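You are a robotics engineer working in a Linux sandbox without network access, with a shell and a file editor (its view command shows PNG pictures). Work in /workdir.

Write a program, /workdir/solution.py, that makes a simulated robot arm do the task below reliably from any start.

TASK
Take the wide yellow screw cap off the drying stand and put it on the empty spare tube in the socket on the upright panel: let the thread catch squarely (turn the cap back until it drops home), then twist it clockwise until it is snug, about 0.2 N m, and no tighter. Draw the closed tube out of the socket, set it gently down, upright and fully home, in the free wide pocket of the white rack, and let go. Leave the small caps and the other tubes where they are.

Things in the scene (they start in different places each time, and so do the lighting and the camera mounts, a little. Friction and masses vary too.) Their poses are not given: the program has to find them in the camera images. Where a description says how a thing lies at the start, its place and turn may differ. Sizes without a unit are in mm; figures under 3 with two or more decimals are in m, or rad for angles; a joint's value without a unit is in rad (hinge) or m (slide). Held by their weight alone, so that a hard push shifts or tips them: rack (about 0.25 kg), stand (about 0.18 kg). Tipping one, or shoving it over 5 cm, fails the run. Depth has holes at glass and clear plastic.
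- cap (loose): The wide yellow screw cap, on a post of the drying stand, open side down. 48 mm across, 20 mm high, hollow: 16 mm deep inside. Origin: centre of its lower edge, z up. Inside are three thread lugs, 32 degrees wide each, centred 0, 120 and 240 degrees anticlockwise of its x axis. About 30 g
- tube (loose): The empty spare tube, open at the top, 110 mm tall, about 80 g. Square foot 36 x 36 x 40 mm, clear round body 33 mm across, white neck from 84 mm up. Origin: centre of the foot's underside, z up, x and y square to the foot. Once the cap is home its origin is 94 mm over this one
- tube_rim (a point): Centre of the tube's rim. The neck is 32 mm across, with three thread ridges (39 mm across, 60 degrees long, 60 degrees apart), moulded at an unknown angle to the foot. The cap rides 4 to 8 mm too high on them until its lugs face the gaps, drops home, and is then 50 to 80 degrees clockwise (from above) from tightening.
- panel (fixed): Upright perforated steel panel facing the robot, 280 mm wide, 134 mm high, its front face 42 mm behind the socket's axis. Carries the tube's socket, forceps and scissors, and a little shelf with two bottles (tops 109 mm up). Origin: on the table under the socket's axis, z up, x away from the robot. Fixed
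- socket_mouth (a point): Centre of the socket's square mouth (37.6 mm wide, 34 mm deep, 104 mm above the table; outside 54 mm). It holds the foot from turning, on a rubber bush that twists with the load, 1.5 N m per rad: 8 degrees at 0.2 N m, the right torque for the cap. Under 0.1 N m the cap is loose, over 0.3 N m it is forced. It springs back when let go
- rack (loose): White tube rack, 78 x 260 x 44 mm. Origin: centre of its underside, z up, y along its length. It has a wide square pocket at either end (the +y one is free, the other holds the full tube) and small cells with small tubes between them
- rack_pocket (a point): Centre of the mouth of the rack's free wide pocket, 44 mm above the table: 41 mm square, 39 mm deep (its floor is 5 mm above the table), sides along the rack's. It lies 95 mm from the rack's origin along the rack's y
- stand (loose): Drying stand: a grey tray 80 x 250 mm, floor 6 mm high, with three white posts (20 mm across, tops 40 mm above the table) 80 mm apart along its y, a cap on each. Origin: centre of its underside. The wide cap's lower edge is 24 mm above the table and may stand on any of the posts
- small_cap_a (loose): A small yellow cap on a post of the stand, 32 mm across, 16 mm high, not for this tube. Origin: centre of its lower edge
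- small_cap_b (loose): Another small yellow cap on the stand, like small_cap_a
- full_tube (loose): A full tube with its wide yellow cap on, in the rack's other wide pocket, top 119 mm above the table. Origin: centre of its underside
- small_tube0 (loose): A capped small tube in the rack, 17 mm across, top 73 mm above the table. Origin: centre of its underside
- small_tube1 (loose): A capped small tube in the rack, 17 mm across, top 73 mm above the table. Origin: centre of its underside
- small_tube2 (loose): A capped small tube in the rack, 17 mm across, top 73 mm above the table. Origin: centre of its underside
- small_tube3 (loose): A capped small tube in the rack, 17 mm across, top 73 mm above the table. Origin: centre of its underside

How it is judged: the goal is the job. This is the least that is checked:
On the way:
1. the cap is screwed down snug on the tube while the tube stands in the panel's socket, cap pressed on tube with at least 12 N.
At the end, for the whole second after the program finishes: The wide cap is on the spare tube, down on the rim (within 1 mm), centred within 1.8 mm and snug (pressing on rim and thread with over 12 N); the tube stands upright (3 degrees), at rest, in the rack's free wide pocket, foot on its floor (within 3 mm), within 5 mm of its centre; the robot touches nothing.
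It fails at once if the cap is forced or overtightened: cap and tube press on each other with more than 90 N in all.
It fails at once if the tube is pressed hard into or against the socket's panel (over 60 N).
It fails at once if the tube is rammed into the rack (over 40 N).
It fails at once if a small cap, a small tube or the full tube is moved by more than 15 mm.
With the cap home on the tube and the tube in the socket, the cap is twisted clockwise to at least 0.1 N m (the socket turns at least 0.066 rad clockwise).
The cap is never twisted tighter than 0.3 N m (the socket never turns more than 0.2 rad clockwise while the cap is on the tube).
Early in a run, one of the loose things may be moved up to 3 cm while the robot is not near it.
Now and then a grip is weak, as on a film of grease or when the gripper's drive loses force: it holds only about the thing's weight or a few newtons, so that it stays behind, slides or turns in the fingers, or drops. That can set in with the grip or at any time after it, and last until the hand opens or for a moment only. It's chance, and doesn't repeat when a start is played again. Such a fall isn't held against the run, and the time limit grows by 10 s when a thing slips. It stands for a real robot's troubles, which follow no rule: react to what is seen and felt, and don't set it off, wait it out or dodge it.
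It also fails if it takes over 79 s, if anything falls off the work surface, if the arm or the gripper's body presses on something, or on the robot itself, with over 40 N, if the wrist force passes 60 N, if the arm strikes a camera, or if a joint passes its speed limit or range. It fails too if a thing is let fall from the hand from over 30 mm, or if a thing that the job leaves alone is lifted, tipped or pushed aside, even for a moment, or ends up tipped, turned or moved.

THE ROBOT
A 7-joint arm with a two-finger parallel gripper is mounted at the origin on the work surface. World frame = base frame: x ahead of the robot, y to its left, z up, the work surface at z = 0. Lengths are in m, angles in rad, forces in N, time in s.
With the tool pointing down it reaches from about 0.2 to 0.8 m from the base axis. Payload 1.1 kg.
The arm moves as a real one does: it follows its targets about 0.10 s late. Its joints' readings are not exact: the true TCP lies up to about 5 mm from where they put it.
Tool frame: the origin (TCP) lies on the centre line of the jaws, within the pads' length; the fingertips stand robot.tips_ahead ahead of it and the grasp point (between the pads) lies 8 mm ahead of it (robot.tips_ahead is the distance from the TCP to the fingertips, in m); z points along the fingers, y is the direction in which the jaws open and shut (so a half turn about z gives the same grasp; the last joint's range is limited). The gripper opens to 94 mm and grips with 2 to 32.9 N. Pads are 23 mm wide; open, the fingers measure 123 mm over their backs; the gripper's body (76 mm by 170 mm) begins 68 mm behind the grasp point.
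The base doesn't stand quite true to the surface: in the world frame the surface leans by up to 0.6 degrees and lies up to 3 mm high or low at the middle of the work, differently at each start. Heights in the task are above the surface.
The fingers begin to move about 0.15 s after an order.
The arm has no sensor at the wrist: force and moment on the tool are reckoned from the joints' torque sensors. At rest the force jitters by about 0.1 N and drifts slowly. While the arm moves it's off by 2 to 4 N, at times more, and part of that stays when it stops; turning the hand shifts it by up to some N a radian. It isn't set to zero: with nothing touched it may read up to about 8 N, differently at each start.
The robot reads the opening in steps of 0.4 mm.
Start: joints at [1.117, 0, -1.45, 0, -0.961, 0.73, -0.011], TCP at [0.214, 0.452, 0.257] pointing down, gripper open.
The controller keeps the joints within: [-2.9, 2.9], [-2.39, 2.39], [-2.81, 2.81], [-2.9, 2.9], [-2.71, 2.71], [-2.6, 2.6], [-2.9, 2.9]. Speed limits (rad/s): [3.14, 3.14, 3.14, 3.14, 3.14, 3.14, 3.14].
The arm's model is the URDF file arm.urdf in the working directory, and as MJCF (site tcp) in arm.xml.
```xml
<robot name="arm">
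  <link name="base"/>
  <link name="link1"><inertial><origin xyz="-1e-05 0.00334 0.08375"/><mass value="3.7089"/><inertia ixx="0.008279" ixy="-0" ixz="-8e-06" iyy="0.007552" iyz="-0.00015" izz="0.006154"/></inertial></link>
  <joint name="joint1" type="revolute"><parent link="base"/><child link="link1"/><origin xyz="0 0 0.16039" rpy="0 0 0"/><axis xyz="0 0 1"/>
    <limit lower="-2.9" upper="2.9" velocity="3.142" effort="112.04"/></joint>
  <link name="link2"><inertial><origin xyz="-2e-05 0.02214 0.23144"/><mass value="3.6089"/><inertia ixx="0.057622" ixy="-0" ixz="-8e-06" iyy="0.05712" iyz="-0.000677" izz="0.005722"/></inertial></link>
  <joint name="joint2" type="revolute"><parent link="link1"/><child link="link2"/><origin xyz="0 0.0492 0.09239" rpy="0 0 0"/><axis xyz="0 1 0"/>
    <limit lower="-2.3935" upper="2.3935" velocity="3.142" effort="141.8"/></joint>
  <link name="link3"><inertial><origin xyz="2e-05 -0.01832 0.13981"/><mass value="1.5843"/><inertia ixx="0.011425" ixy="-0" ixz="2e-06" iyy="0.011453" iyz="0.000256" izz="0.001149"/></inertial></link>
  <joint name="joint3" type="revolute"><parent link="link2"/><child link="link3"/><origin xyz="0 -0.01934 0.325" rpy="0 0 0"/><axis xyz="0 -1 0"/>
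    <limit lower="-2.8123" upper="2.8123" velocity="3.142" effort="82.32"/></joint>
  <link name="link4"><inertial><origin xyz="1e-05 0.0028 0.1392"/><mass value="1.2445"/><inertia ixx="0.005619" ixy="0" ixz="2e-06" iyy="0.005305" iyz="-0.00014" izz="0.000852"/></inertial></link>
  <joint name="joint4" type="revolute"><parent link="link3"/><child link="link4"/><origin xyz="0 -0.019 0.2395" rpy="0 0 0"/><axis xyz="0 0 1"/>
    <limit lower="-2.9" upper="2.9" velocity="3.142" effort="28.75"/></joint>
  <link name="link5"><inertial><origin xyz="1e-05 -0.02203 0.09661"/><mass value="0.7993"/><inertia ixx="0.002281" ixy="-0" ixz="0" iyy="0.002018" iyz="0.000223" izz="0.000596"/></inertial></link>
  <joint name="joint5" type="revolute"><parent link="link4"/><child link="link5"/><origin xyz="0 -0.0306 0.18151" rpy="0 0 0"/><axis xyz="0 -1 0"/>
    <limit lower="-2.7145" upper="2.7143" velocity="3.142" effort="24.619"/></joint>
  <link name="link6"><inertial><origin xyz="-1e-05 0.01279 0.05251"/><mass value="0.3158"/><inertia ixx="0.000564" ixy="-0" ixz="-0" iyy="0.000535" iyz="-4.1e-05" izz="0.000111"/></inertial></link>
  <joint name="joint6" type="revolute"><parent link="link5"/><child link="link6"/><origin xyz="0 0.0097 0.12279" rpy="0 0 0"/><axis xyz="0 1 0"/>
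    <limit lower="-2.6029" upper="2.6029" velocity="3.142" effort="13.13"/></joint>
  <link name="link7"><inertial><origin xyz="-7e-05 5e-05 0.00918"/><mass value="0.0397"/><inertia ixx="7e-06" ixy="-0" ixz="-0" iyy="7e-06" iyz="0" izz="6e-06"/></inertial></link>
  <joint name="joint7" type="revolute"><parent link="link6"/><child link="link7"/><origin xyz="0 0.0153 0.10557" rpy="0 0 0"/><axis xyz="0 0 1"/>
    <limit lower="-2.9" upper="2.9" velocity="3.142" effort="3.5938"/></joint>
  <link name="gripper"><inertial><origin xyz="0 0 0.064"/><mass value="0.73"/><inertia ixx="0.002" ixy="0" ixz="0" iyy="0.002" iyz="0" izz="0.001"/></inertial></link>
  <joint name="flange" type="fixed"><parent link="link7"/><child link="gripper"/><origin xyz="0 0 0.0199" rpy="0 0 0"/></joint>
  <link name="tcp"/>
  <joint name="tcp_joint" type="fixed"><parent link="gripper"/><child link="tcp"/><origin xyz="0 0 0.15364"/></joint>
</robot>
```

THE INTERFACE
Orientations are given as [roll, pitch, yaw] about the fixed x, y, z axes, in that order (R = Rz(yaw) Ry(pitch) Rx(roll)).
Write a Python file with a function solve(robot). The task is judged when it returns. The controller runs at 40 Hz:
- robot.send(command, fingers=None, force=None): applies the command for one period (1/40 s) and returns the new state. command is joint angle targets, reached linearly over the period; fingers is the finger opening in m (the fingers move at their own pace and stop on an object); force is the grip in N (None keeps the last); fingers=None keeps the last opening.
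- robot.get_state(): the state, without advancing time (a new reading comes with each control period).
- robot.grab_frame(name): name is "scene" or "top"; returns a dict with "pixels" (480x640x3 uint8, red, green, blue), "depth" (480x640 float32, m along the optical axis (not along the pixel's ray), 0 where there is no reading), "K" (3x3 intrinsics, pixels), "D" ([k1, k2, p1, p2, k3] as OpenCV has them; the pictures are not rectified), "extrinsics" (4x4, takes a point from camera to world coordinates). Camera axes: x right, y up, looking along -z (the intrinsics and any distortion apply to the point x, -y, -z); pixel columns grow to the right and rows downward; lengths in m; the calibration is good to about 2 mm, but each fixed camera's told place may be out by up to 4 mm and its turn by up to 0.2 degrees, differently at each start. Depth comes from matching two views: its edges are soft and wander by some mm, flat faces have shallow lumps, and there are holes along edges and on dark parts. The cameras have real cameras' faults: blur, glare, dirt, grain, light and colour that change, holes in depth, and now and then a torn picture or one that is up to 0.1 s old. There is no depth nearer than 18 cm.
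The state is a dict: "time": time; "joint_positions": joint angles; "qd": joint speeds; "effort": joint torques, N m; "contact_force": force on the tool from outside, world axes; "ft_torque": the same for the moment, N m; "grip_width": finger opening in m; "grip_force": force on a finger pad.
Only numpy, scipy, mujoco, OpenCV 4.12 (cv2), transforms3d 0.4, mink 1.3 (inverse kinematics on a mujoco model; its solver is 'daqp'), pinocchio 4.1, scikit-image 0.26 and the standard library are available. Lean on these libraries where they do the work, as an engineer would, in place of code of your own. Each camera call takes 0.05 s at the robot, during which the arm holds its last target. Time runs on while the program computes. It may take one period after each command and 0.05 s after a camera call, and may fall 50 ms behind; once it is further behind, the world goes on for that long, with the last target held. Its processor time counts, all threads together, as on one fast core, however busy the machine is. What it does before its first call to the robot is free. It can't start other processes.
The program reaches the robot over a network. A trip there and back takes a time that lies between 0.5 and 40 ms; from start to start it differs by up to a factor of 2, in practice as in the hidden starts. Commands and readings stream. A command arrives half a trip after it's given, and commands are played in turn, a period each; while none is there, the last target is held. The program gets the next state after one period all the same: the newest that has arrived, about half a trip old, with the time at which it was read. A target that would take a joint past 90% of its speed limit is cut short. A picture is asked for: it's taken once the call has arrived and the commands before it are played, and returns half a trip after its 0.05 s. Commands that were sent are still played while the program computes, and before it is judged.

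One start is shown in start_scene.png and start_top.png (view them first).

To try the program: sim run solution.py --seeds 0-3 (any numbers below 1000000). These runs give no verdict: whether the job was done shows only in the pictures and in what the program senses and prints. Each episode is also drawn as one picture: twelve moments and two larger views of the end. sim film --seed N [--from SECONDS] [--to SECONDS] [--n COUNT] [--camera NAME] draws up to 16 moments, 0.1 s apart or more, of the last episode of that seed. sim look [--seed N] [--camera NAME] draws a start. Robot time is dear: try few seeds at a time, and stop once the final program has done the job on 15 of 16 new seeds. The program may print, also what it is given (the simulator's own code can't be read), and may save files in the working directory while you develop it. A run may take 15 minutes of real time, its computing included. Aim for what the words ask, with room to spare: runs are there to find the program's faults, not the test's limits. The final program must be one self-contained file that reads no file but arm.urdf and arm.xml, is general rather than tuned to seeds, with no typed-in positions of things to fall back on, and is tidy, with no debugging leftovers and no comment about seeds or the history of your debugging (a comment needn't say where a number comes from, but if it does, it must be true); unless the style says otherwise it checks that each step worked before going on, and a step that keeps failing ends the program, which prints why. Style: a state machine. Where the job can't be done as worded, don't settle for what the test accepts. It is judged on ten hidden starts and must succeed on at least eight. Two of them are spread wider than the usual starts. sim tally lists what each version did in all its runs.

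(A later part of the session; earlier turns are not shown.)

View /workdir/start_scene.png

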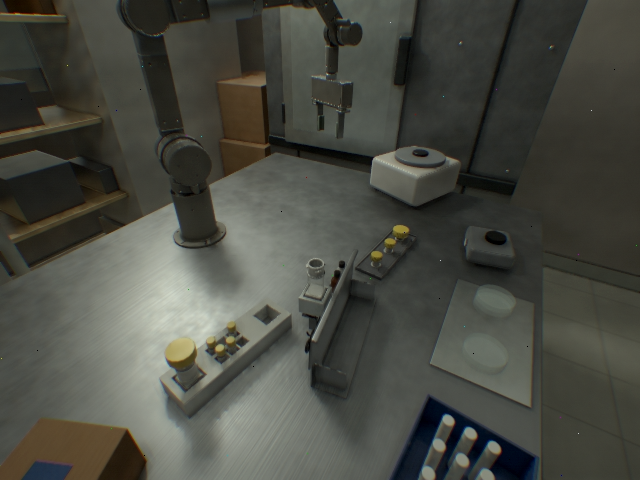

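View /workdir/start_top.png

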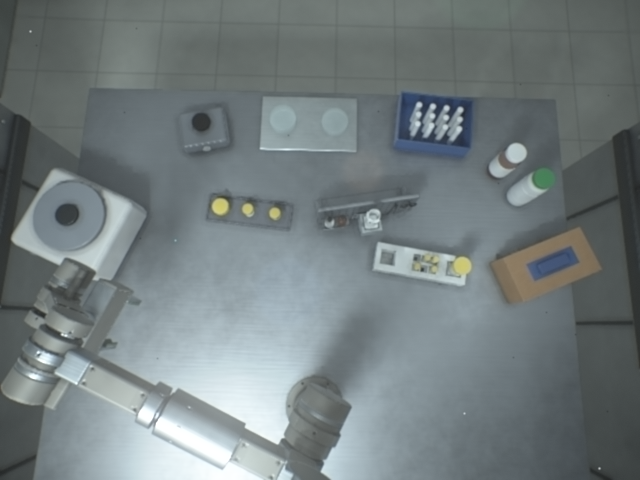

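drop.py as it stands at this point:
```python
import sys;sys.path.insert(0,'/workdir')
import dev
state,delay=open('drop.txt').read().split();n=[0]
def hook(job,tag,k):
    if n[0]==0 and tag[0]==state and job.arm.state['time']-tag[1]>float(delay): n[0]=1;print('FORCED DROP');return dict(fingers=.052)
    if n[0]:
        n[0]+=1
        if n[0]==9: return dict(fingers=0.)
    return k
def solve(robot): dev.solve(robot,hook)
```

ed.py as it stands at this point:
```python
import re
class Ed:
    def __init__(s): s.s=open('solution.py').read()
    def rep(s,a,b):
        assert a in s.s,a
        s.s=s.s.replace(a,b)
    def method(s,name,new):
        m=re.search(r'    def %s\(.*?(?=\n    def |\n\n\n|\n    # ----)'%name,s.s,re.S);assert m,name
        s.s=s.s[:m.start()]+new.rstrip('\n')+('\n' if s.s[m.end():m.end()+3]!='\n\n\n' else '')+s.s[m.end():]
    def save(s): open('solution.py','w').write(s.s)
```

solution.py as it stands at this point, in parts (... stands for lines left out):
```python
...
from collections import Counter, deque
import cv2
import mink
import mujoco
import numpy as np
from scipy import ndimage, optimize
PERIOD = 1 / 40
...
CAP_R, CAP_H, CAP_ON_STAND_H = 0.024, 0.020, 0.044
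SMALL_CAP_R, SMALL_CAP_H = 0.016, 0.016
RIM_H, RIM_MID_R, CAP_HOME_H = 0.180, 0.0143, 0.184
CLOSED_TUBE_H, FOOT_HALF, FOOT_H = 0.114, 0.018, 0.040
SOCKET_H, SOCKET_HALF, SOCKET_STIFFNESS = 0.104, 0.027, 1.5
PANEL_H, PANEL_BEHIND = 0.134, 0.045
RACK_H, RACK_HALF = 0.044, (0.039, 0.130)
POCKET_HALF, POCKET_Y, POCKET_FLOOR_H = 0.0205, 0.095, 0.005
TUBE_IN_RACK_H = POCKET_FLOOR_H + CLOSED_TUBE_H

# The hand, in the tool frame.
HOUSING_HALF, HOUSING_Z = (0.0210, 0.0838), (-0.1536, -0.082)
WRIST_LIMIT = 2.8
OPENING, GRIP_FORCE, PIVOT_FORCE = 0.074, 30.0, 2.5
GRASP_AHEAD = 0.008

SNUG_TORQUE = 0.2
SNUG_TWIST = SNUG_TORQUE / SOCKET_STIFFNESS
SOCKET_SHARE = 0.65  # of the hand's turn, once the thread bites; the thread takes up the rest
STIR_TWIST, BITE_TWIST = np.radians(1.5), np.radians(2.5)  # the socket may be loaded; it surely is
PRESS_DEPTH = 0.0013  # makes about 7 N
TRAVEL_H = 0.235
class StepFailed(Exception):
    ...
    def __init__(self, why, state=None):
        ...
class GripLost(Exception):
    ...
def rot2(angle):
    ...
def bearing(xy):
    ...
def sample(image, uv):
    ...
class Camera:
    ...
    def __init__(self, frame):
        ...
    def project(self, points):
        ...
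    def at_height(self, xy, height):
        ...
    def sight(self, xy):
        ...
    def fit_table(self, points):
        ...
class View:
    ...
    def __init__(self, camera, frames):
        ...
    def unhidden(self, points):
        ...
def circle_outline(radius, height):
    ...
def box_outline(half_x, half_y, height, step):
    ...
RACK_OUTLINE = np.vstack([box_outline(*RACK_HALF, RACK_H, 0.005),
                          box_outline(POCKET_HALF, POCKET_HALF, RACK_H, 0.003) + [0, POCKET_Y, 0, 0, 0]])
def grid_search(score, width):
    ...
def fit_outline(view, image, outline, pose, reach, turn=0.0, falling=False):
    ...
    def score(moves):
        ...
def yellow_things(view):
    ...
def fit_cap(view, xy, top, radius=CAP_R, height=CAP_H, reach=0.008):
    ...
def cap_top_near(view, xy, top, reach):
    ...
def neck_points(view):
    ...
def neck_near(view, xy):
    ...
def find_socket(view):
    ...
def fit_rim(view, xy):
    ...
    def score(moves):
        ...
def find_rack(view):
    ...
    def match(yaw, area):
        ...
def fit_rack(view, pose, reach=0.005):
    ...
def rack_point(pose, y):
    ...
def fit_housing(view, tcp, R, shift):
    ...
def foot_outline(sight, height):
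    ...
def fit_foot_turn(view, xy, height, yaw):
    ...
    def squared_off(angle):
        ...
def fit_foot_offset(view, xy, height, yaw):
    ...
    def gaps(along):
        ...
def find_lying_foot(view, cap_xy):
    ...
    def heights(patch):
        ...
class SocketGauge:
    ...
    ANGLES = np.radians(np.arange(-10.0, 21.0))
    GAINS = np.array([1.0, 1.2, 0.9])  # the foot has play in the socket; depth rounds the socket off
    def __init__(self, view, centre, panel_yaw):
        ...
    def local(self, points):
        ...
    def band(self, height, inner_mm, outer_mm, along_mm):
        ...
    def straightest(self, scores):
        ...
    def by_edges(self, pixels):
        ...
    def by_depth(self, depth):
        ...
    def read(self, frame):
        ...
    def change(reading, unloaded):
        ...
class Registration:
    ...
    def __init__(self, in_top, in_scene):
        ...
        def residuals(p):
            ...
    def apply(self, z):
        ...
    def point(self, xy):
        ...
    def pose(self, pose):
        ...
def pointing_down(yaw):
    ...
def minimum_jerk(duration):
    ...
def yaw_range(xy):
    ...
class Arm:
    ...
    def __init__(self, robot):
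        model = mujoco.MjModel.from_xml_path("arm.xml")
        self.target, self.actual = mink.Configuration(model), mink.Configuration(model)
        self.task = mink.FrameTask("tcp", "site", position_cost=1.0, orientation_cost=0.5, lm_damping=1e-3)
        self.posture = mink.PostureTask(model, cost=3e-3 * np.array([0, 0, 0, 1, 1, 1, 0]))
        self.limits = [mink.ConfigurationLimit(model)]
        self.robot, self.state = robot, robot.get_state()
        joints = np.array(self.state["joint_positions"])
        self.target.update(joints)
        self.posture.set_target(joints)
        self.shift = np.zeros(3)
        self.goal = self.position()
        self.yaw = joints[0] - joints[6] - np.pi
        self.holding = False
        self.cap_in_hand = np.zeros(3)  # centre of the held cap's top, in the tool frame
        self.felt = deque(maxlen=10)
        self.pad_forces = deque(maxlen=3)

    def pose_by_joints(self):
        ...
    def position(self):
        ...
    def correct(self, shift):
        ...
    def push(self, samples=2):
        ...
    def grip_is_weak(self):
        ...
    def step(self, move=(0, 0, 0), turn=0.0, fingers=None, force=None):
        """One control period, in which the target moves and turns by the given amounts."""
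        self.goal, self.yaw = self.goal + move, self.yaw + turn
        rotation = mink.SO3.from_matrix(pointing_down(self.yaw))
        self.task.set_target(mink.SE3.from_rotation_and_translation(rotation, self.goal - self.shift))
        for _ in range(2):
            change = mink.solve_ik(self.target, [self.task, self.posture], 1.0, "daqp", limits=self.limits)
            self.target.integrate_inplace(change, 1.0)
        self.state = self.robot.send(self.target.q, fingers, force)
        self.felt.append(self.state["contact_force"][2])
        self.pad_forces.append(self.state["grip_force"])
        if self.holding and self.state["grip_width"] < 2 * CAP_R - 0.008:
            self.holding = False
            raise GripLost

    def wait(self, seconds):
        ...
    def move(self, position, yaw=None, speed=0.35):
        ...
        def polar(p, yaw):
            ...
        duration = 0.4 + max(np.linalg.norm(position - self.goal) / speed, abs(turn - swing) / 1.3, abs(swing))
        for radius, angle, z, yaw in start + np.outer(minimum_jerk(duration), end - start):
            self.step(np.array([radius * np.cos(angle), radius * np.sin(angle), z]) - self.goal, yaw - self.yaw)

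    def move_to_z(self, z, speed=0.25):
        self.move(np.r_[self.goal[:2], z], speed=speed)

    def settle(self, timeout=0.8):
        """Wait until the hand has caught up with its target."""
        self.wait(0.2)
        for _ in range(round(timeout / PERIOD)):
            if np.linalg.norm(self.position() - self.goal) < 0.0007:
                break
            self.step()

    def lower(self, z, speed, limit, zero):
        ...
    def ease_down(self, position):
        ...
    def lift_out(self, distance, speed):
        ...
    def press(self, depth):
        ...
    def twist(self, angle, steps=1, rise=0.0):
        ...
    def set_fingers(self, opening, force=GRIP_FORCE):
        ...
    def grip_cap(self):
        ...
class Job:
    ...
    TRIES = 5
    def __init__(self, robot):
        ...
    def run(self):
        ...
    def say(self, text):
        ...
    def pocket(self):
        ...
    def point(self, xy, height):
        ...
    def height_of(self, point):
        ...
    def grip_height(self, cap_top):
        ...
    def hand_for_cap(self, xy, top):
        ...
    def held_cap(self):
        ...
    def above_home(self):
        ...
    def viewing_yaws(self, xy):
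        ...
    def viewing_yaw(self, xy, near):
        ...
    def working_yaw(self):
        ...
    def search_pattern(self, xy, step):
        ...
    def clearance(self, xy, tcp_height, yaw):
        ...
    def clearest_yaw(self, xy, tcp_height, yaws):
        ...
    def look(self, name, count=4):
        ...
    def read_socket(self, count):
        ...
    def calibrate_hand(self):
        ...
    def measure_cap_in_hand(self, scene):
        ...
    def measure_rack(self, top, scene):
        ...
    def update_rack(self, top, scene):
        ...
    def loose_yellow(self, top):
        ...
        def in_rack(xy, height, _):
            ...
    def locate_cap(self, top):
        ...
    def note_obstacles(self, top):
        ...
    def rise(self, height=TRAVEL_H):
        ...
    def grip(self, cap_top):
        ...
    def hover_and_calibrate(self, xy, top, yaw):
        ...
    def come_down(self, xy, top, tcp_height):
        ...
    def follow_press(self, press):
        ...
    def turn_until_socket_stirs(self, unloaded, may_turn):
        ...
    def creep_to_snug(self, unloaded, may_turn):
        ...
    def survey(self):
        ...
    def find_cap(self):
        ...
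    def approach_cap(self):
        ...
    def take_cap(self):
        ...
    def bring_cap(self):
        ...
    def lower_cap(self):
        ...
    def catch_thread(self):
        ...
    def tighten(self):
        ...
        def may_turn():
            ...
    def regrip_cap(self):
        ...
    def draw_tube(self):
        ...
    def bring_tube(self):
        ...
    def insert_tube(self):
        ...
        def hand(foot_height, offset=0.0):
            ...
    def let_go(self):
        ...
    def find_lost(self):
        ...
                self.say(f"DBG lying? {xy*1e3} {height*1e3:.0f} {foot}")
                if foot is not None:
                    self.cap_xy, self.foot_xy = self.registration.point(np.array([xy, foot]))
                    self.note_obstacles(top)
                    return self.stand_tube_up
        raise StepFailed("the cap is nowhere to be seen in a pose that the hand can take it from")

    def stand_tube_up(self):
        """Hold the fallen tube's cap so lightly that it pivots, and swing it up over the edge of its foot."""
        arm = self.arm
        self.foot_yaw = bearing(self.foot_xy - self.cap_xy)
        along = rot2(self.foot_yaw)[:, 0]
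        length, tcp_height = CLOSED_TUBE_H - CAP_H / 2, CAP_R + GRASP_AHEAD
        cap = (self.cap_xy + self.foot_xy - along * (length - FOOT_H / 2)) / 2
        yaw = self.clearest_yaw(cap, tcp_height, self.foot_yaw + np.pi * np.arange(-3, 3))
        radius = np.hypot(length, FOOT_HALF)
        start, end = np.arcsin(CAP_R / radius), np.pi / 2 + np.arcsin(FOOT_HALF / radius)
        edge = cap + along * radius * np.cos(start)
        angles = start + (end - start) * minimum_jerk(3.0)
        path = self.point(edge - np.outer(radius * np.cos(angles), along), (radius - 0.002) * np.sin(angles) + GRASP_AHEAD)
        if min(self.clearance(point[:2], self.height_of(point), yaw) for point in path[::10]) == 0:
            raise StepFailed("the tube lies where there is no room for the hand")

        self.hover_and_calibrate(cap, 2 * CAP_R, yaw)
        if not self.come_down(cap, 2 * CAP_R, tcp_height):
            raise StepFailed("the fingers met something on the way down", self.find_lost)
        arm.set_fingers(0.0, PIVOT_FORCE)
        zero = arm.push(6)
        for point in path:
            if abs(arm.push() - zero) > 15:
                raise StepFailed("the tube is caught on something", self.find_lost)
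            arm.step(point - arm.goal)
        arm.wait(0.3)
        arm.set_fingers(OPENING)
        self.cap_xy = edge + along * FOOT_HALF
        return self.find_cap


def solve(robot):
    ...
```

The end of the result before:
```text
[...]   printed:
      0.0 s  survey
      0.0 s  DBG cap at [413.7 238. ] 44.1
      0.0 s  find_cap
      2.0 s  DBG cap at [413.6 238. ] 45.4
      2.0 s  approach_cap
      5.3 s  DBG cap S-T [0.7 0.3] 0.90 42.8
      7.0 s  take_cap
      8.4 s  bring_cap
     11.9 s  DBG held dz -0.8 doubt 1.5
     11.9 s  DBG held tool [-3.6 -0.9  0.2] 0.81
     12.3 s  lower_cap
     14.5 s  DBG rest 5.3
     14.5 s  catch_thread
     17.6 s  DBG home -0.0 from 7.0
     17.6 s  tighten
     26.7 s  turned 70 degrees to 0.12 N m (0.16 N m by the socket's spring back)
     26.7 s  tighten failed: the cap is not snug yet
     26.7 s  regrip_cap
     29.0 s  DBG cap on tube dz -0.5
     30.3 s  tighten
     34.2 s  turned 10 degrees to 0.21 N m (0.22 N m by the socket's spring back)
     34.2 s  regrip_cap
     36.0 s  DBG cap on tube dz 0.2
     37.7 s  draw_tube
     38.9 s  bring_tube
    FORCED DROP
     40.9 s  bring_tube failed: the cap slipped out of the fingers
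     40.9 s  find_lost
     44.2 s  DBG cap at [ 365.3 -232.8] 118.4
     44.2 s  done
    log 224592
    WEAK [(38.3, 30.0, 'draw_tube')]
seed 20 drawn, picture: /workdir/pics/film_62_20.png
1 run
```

```bash
cd /workdir; echo bring_tube 1.25 > drop.txt; sim run drop.py --seeds 24 | grep -v "DBG \(reg\|rack\|clear\|shift\)"
```

```text
seed 24: ran (74.18 s, 0.23 s of it while the program computed)
  peaks (forces smoothed over 0.04 s; joint_speed as a share of its limit): {'wrist_N': 13.66, 'joint_speed': 0.58}
  printed:
      0.0 s  survey
      0.0 s  DBG cap at [ 507.4 -278.8] 43.8
      0.0 s  find_cap
      3.9 s  DBG cap at [ 507.4 -278.9] 43.7
      3.9 s  approach_cap
      7.8 s  DBG cap S-T [ 0.4 -0.3] 0.90 43.7
      9.5 s  take_cap
     10.9 s  bring_cap
     14.3 s  DBG held dz -0.7 doubt 1.3
     14.3 s  DBG held tool [ 0.3 -0.5  0.2] 0.79
     14.7 s  lower_cap
     17.1 s  DBG rest 2.1
     17.1 s  catch_thread
     17.5 s  DBG back -0.5
     17.7 s  DBG back -4.8
     18.0 s  DBG back -4.3
     18.2 s  DBG back -2.6
     18.5 s  DBG back -3.1
     22.1 s  DBG home -0.4 from 6.4
     22.1 s  tighten
     27.1 s  DBG   creep -186.4 [5.2 3.5 2.1]
     27.6 s  DBG   creep -188.9 [7.  4.8 3.5]
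     28.1 s  DBG   creep -191.4 [10.   6.5  5.2]
     28.7 s  DBG   creep -192.7 [11.6  7.9  6.6]
     29.9 s  turned 76 degrees to 0.21 N m (0.20 N m by the socket's spring back)
     29.9 s  regrip_cap
     31.7 s  DBG cap on tube dz -0.5
     33.4 s  draw_tube
     34.6 s  bring_tube
    FORCED DROP
     36.3 s  bring_tube failed: the cap slipped out of the fingers
     36.3 s  find_lost
     39.5 s  DBG lying? [694.5 297.1] 43 [0.6 0.2]
     39.5 s  stand_tube_up
     50.6 s  find_cap
     52.5 s  find_cap failed: the wide cap is not in sight
     52.5 s  find_lost
     55.7 s  DBG lying? [646.9 233.8] 44 [0.6 0.2]
     55.7 s  stand_tube_up
     66.9 s  find_cap
     69.5 s  find_cap failed: the wide cap is not in sight
     69.5 s  find_lost
     72.5 s  DBG lying? [648.6 232.8] 44 [0.6 0.2]
     72.5 s  stand_tube_up
     72.5 s  stand_tube_up failed: the tube lies where there is no room for the hand
     72.5 s  giving up: the tube lies where there is no room for the hand
    log 214908
    WEAK []
seed 24 drawn, picture: /workdir/pics/film_63_24.png
1 run
```

```bash
cd /workdir; sim film --seed 24 --from 44 --to 53 --n 12 --camera scene; python -c "
import pickle,numpy as np
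np.set_printoptions(precision=1,suppress=True,linewidth=200)
L=pickle.load(open('data/log_214908.pkl','rb'))
for l in L[::6]:
    if 45<l['time']<51: print('%.1f'%l['time'],l['tag'],l['p']*1e3,'%.1f'%np.degrees(l['cyaw']),np.array(l['contact_force']),'%.1f'%(l['grip_width']*1e3),'%.1f'%l['grip_force'])
"
```

View /workdir/pics/film_63_24.png

```text
picture: /workdir/pics/part_2_24.png
45.1 stand_tube_up [699.7 293.3  83.1] -134.3 [-0.9  0.7  2.4] 73.9 0.0
45.2 stand_tube_up [699.1 293.1  75.6] -134.3 [0.2 0.4 1.7] 73.9 0.0
45.4 stand_tube_up [698.5 292.8  67.5] -134.3 [-0.1  0.   1.2] 73.9 0.0
45.5 stand_tube_up [698.5 292.8  61.1] -134.3 [0.7 0.3 0.2] 73.9 0.0
45.7 stand_tube_up [698.5 292.8  55.1] -134.3 [-0.1  0.3  1.5] 73.9 0.0
45.8 stand_tube_up [698.5 292.8  49. ] -134.3 [-0.8  0.9  0.9] 73.9 0.0
46.0 stand_tube_up [698.5 292.8  43. ] -134.3 [-0.6 -0.3  1.4] 73.9 0.0
46.1 stand_tube_up [698.4 292.8  37.2] -134.3 [-0.2  0.8  0.8] 73.9 0.0
46.3 stand_tube_up [698.5 292.7  34.6] -134.3 [-0.4  0.8  0.4] 73.9 0.0
46.4 stand_tube_up [698.7 292.5  32.7] -134.3 [-0.3  0.2  0.8] 73.9 0.0
46.6 stand_tube_up [698.6 292.4  31.7] -134.3 [-0.4  1.   0.5] 71.6 0.0
46.7 stand_tube_up [698.6 292.4  31.7] -134.3 [-0.3  0.6  0.8] 48.3 2.5
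46.9 stand_tube_up [698.7 292.4  31.7] -134.3 [-0.1  1.2  0.7] 48.3 2.5
47.0 stand_tube_up [698.7 292.4  31.7] -134.3 [-0.1  1.3  0.8] 48.3 2.5
47.2 stand_tube_up [698.7 292.4  31.7] -134.3 [-0.1  1.2  0.8] 48.3 2.5
47.3 stand_tube_up [698.5 292.4  31.7] -134.3 [0.3 1.6 0.7] 48.3 2.5
47.5 stand_tube_up [697.  291.8  34.7] -134.3 [ 0.9  1.5 -1.2] 48.3 2.5
47.6 stand_tube_up [695.4 291.1  43.6] -134.3 [-0.2  0.5 -1. ] 48.3 2.5
47.8 stand_tube_up [692.5 289.9  53. ] -134.3 [ 0.6  0.6 -0.4] 48.3 2.5
47.9 stand_tube_up [689.2 285.4  62.7] -134.3 [ 1.1  0.4 -1.3] 48.3 2.5
48.1 stand_tube_up [684.7 278.9  73. ] -134.3 [ 0.1  0.9 -1.4] 47.9 2.5
48.2 stand_tube_up [678.3 271.6  83.2] -134.3 [-0.4  0.2  0.2] 47.9 2.5
48.4 stand_tube_up [669.7 263.   92.3] -134.3 [-0.8  1.  -0.4] 47.9 2.5
48.5 stand_tube_up [659.  253.3 100. ] -134.3 [ 0.8  1.  -0.2] 47.9 2.5
48.7 stand_tube_up [649.3 243.7 105.7] -134.3 [ 0.2  1.8 -0.7] 47.9 2.5
48.8 stand_tube_up [640.2 234.4 109.6] -134.3 [ 0.2  0.4 -1. ] 47.9 2.5
49.0 stand_tube_up [631.9 225.8 111.6] -134.3 [-0.1  0.5 -0.8] 47.9 2.5
49.1 stand_tube_up [626.  219.  112.1] -134.3 [-0.3  0.7  0.2] 47.9 2.5
49.3 stand_tube_up [621.3 213.5 111.6] -134.3 [ 0.3  0.2 -0.1] 47.9 2.5
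49.4 stand_tube_up [617.8 209.6 110.9] -134.3 [ 1.  1. -1.] 47.9 2.5
49.6 stand_tube_up [615.6 207.2 110.4] -134.3 [ 0.6  0.4 -0.5] 47.9 2.5
49.7 stand_tube_up [614.4 206.5 110.1] -134.3 [ 0.1  0.2 -0.8] 47.9 2.5
49.9 stand_tube_up [614.2 206.2 110. ] -134.3 [ 0.3  0.3 -0.7] 47.9 2.5
50.0 stand_tube_up [614.2 206.2 110. ] -134.3 [ 0.4  0.2 -0.6] 47.9 2.5
50.2 stand_tube_up [614.2 206.2 110. ] -134.3 [ 0.6  0.2 -0.6] 47.9 30.0
50.3 stand_tube_up [614.3 206.2 110. ] -134.3 [0.7 0.3 0.6] 50.2 0.0
50.5 stand_tube_up [614.3 206.2 110. ] -134.3 [ 0.8 -0.   0.6] 71.2 0.0
50.6 stand_tube_up [614.3 206.2 110. ] -134.3 [0.7 0.1 0.6] 73.9 0.0
50.8 find_cap [614.2 206.2 110.1] -134.3 [0.4 0.2 0.3] 73.9 0.0
50.9 find_cap [613.5 206.  113.9] -134.3 [ 0.8  1.  -1.3] 73.9 0.0
```

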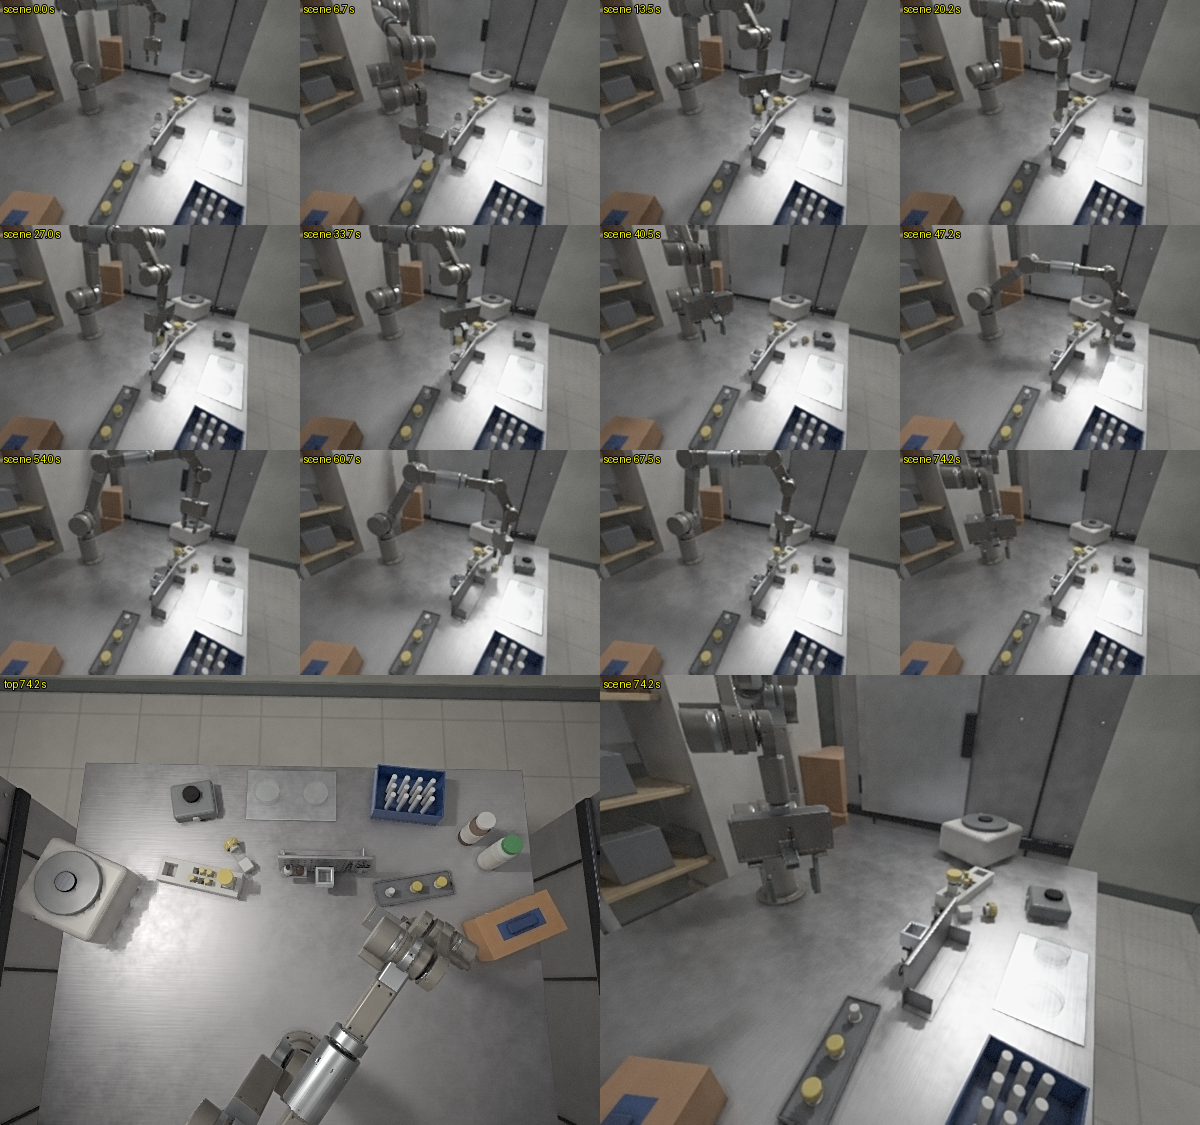

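```bash
cd /workdir; python - <<'E'
from ed import Ed
e=Ed()
e.rep("""        angles = start + (end - start) * minimum_jerk(3.0)
        path = self.point(edge - np.outer(radius * np.cos(angles), along), (radius - 0.002) * np.sin(angles) + GRASP_AHEAD)
""","""        share = minimum_jerk(3.0)
        angles = start + (end - start) * share
        radii = radius - 0.002 - 0.007 * share  # the pads creep along the cap, which keeps the foot from skidding
        path = self.point(edge - np.outer(radii * np.cos(angles), along), radii * np.sin(angles) + GRASP_AHEAD)
""")
e.save()
E
echo bring_tube 1.25 > drop.txt; sim run drop.py --seeds 25 | grep -v "DBG \(reg\|rack\|clear\|shift\)";echo bring_cap 1.3 > drop.txt; sim run drop.py --seeds 26 | grep -v "DBG \(reg\|rack\|clear\|shift\)"
```

```text
seed 25: ran (77.17 s, 0.35 s of it while the program computed)
  peaks (forces smoothed over 0.04 s; joint_speed as a share of its limit): {'wrist_N': 11.59, 'joint_speed': 0.65}
  printed:
      0.0 s  survey
      0.0 s  DBG cap at [ 561.4 -401. ] 43.7
      0.0 s  find_cap
      4.0 s  DBG cap at [ 561.5 -401. ] 43.6
      4.0 s  approach_cap
      8.1 s  DBG cap S-T [-0.1  0.4] 0.81 43.5
      9.8 s  take_cap
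     11.3 s  bring_cap
     15.4 s  DBG held dz 0.3 doubt 1.7
     15.4 s  DBG held tool [ 0.3 -0.5 -0. ] 0.77
     15.8 s  lower_cap
     18.0 s  DBG rest 4.5
     18.0 s  catch_thread
     21.2 s  DBG home -0.5 from 6.8
     21.2 s  tighten
     24.3 s  DBG   creep -203.1 [0.1 0.2 3. ]
     26.3 s  DBG   creep -227.4 [3.7 4.3 3.7]
     26.8 s  DBG   creep -229.9 [5.3 6.  5. ]
     27.3 s  DBG   creep -232.4 [5.4 5.2 6.1]
     27.8 s  DBG   creep -234.2 [5.9 5.3 7. ]
     28.4 s  DBG   creep -234.8 [6.1 5.2 6. ]
     29.6 s  turned 75 degrees to 0.16 N m (0.17 N m by the socket's spring back)
     29.6 s  regrip_cap
     31.4 s  DBG cap on tube dz -1.1
     33.0 s  draw_tube
     34.3 s  bring_tube
    FORCED DROP
     36.0 s  bring_tube failed: the cap slipped out of the fingers
     36.0 s  find_lost
     39.4 s  DBG lying? [618.9 441.4] 44 [0.6 0.4]
     39.4 s  stand_tube_up
     50.5 s  find_cap
     54.1 s  find_cap failed: the wide cap is not in sight
     54.1 s  find_lost
     57.6 s  DBG lying? [589.6 365.1] 45 [0.6 0.3]
     57.6 s  stand_tube_up
     68.6 s  find_cap
     72.2 s  find_cap failed: the wide cap is not in sight
     72.2 s  find_lost
     75.5 s  DBG lying? [579.5 299.1] 42 [0.5 0.2]
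     75.5 s  stand_tube_up
     75.5 s  stand_tube_up failed: the tube lies where there is no room for the hand
     75.5 s  giving up: the tube lies where there is no room for the hand
    log 217694
    WEAK []
seed 25 drawn, picture: /workdir/pics/film_64_25.png
1 run
seed 26: ran (17.52 s, 0.15 s of it while the program computed)
  peaks (forces smoothed over 0.04 s; joint_speed as a share of its limit): {'wrist_N': 2.38, 'joint_speed': 0.49}
  printed:
      0.0 s  survey
      0.0 s  DBG cap at [451.8 384.1] 44.3
      0.0 s  find_cap
      2.1 s  DBG cap at [451.8 384. ] 44.1
      2.1 s  approach_cap
      5.2 s  DBG cap S-T [-0.2 -0.4] 1.00 42.4
      7.0 s  take_cap
      8.4 s  bring_cap
    FORCED DROP
     10.2 s  bring_cap failed: the cap slipped out of the fingers
     10.2 s  find_lost
     15.9 s  find_lost failed: the cap is nowhere to be seen in a pose that the hand can take it from
     15.9 s  giving up: the cap is nowhere to be seen in a pose that the hand can take it from
    log 240266
    WEAK []
seed 26 drawn, picture: /workdir/pics/film_65_26.png
1 run
```

```bash
cd /workdir; sim film --seed 25 --from 47 --to 52 --n 12 --camera scene; python -c "
import pickle,numpy as np
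np.set_printoptions(precision=1,suppress=True,linewidth=200)
L=pickle.load(open('data/log_217694.pkl','rb'))
for l in L[::6]:
    if 46.5<l['time']<51: print('%.1f'%l['time'],l['tag'],l['p']*1e3,'%.1f'%np.degrees(l['cyaw']),np.array(l['contact_force']),'%.1f'%(l['grip_width']*1e3),'%.1f'%l['grip_force'])
"; ls pics/part*
```

View /workdir/pics/film_65_26.png

View /workdir/pics/part_3_25.png

```text
picture: /workdir/pics/part_3_25.png
46.6 stand_tube_up [626.  435.7  27.3] -290.5 [ 1.1 -0.2  0.3] 47.9 2.5
46.8 stand_tube_up [625.7 435.4  25.3] -290.5 [ 3.8 -0.7  4.3] 47.9 2.5
46.9 stand_tube_up [624.1 434.4  23.6] -290.5 [ 2.2 -1.3  0.4] 47.9 2.5
47.1 stand_tube_up [624.  434.2  25.4] -290.5 [ 2.1 -0.7 -2. ] 47.9 2.5
47.2 stand_tube_up [624.4 434.5  31.1] -290.5 [ 2.1 -0.7 -1.8] 47.9 2.5
47.4 stand_tube_up [622.9 433.5  37.3] -290.5 [ 3.  -1.5 -1.3] 47.9 2.5
47.5 stand_tube_up [621.  431.5  44.5] -290.5 [ 1.  -0.6 -2.1] 47.9 2.5
47.7 stand_tube_up [620.4 425.8  53.1] -290.5 [ 1.6 -1.4 -2.2] 47.9 2.5
47.8 stand_tube_up [619.  418.6  62.7] -290.5 [ 1.8  0.  -1.6] 47.9 2.5
48.0 stand_tube_up [616.3 410.2  72.5] -290.5 [ 2.6 -0.9 -1.6] 47.9 2.5
48.1 stand_tube_up [612.5 400.2  81.7] -290.5 [ 1.8  0.2 -0.5] 47.9 2.5
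48.3 stand_tube_up [607.2 388.4  89.5] -290.5 [ 0.8  0.  -1.9] 47.9 2.5
48.4 stand_tube_up [601.4 375.7  95.5] -290.5 [ 0.1 -1.  -1.9] 47.9 2.5
48.6 stand_tube_up [597.1 364.   99.8] -290.5 [ 0.6 -1.4 -0.4] 47.9 2.5
48.7 stand_tube_up [593.4 353.2 102.1] -290.5 [1.4 0.3 0.2] 47.9 2.5
48.9 stand_tube_up [590.9 344.2 102.8] -290.5 [ 1.8 -0.5  0. ] 47.9 2.5
49.0 stand_tube_up [588.5 336.6 102.3] -290.5 [ 1.4 -0.8 -0.3] 47.9 2.5
49.2 stand_tube_up [586.5 330.8 101.6] -290.5 [ 1.  -0.5 -0.6] 47.9 2.5
49.3 stand_tube_up [585.1 327.2 101. ] -290.5 [ 0.4 -0.9 -0.9] 47.9 2.5
49.5 stand_tube_up [584.3 325.2 100.5] -290.5 [ 1.3 -0.5 -0.4] 47.9 2.5
49.6 stand_tube_up [584.  324.5 100.3] -290.5 [ 1.5 -0.6 -0.7] 47.9 2.5
49.8 stand_tube_up [584.  324.4 100.3] -290.5 [ 1.5 -0.5 -0.9] 47.9 2.5
49.9 stand_tube_up [584.  324.4 100.3] -290.5 [ 1.5 -0.5 -0.9] 47.9 2.5
50.1 stand_tube_up [584.  324.4 100.3] -290.5 [ 1.6 -0.5 -1.1] 47.9 30.0
50.2 stand_tube_up [584.1 324.4 100.4] -290.5 [ 1.9 -0.3  0.2] 61.7 0.0
50.4 stand_tube_up [584.1 324.4 100.4] -290.5 [ 1.7 -0.2  0.1] 73.5 0.0
50.5 find_cap [584.1 324.4 100.4] -290.5 [ 1.4 -0.1  0.1] 73.9 0.0
50.7 find_cap [584.2 324.5 101.3] -290.5 [ 1.  -0.7 -0.7] 73.9 0.0
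50.8 find_cap [582.  323.2 112.6] -290.5 [ 1.2 -0.7 -1.2] 73.9 0.0
51.0 find_cap [583.6 324.1 147.7] -290.5 [ 1.5 -0.8 -0.3] 73.9 0.0
pics/part_0_4.png
pics/part_1_20.png
pics/part_2_24.png
pics/part_3_25.png
```

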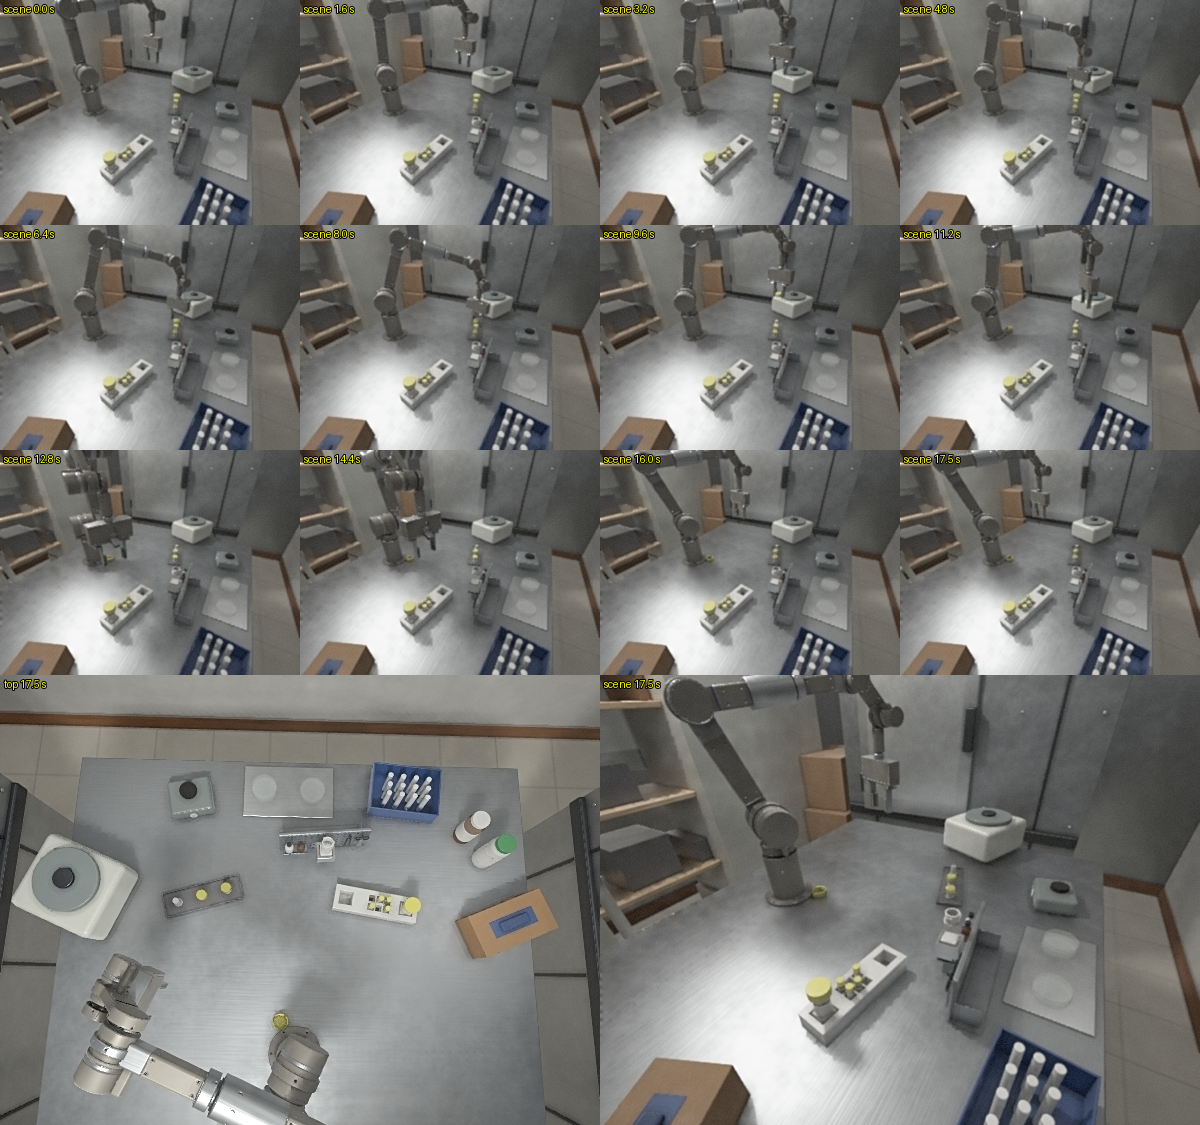

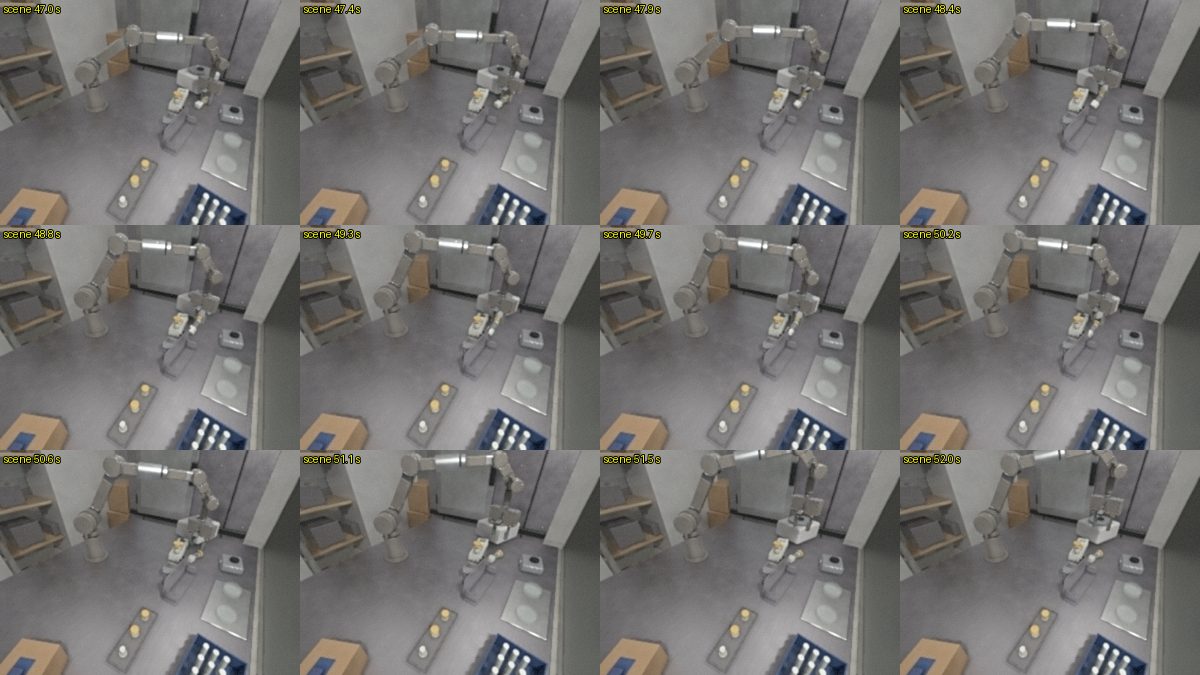

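```bash
cd /workdir; python - <<'E'
from ed import Ed
e=Ed()
i=e.s.index("    def stand_tube_up");j=e.s.index("\n\ndef solve")
e.s=e.s[:i]+'''    def stand_tube_up(self):
        """Lift the fallen tube by its cap, so lightly that it swings down, and set it on its foot."""
        arm = self.arm
        self.foot_yaw = bearing(self.foot_xy - self.cap_xy)
        along = rot2(self.foot_yaw)[:, 0]
        length, tcp_height = CLOSED_TUBE_H - CAP_H / 2, CAP_R + GRASP_AHEAD
        cap = (self.cap_xy + self.foot_xy - along * (length - FOOT_H / 2)) / 2
        self.cap_xy = cap + along * 0.02
        yaw = self.clearest_yaw(cap, tcp_height, self.foot_yaw + np.pi * np.arange(-3, 3))
        if min(self.clearance(cap, tcp_height, yaw), self.clearance(cap + along * 0.08, 0.075, yaw)) == 0:
            raise StepFailed("the tube lies where there is no room for the hand")

        self.hover_and_calibrate(cap, 2 * CAP_R, yaw)
        if not self.come_down(cap, 2 * CAP_R, tcp_height):
            raise StepFailed("the fingers met something on the way down", self.find_lost)
        arm.set_fingers(0.0, PIVOT_FORCE)
        arm.move(self.point(self.cap_xy, length + GRASP_AHEAD + 0.004), speed=0.1)
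        arm.lean_to(PIVOT_SLANT * np.array([-along[1], along[0], 0]))
        arm.move_to_z(arm.goal[2] - 0.01)
        arm.set_fingers(OPENING, PIVOT_FORCE)
        arm.lean_to(np.zeros(3))
        return self.find_cap
'''+e.s[j:]
e.rep("OPENING, GRIP_FORCE, PIVOT_FORCE = 0.074, 30.0, 2.5\n","OPENING, GRIP_FORCE = 0.074, 30.0\nPIVOT_FORCE, PIVOT_SLANT = 2.5, np.radians(35)  # a grip that lets the tube swing; the slant that friction leaves\n")
e.rep("rotation = mink.SO3.from_matrix(pointing_down(self.yaw))","rotation = mink.SO3.exp(self.lean) @ mink.SO3.from_matrix(pointing_down(self.yaw))")
e.rep("        self.holding = False\n        self.cap_in_hand","        self.lean = np.zeros(3)  # rotation vector, away from pointing down\n        self.holding = False\n        self.cap_in_hand")
e.rep("    def settle(self","""    def lean_to(self, lean):
        for self.lean in self.lean + np.outer(minimum_jerk(1.1), lean - self.lean):
            self.step()

    def settle(self""".replace("for self.lean in self.lean + np.outer(minimum_jerk(1.1), lean - self.lean):\n","start = self.lean\n        for share in minimum_jerk(1.1):\n            self.lean = start + share * (lean - start)\n"))
e.save()
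E
echo bring_tube 1.25 > drop.txt; sim run drop.py --seeds 25 | grep -v "DBG \(reg\|rack\|clear\|shift\)"
```

```text
seed 25: ran (69.48 s, 0.18 s of it while the program computed)
  peaks (forces smoothed over 0.04 s; joint_speed as a share of its limit): {'wrist_N': 13.86, 'joint_speed': 0.66}
  printed:
      0.0 s  survey
      0.0 s  DBG cap at [ 561.4 -401. ] 43.7
      0.0 s  find_cap
      4.1 s  DBG cap at [ 561.4 -401. ] 43.7
      4.1 s  approach_cap
      7.7 s  DBG cap S-T [0.  0.5] 0.83 43.7
      9.4 s  take_cap
     10.8 s  bring_cap
     15.4 s  DBG held dz 0.5 doubt 1.7
     15.4 s  DBG held tool [ 0.7 -0.9 -0. ] 0.77
     15.9 s  lower_cap
     18.0 s  DBG rest 6.1
     18.0 s  catch_thread
     19.9 s  DBG home -0.7 from 6.5
     19.9 s  tighten
     24.8 s  DBG   creep -259.0 [3.2 3.  5.1]
     25.3 s  DBG   creep -261.5 [4.3 3.5 6. ]
     25.8 s  DBG   creep -264.0 [5.4 4.6 5.5]
     26.3 s  DBG   creep -266.1 [6.2 6.2 7.5]
     26.9 s  DBG   creep -266.8 [6.8 6.5 6.7]
     28.1 s  turned 78 degrees to 0.17 N m (0.20 N m by the socket's spring back)
     28.1 s  regrip_cap
     29.9 s  DBG cap on tube dz -1.4
     31.5 s  draw_tube
     32.7 s  bring_tube
    FORCED DROP
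     34.5 s  bring_tube failed: the cap slipped out of the fingers
     34.5 s  find_lost
     37.8 s  DBG lying? [635.2 430.8] 44 [0.6 0.4]
     37.8 s  stand_tube_up
     49.3 s  find_cap
     53.1 s  DBG cap at [627.3 395.3] 113.8
     53.1 s  approach_cap
     55.9 s  DBG cap S-T [ 0.7 -3.1] 1.00 111.8
     57.6 s  take_cap
     59.0 s  bring_tube
     62.4 s  DBG held dz -0.5 doubt 3.9
     62.4 s  DBG held tool [ 4.7 -2.6  0. ] 1.00
     62.4 s  the foot hangs -2 degrees off square
    DBG foot across [-1.4 -0.2] along rgb -5.0 depth 0.3 1.0 80
     62.4 s  insert_tube
     66.3 s  DBG foot -1.1
     66.3 s  let_go
     67.9 s  DBG final dz -1.4
     67.9 s  done
    log 217694
    WEAK []
seed 25 drawn, picture: /workdir/pics/film_66_25.png
1 run
```

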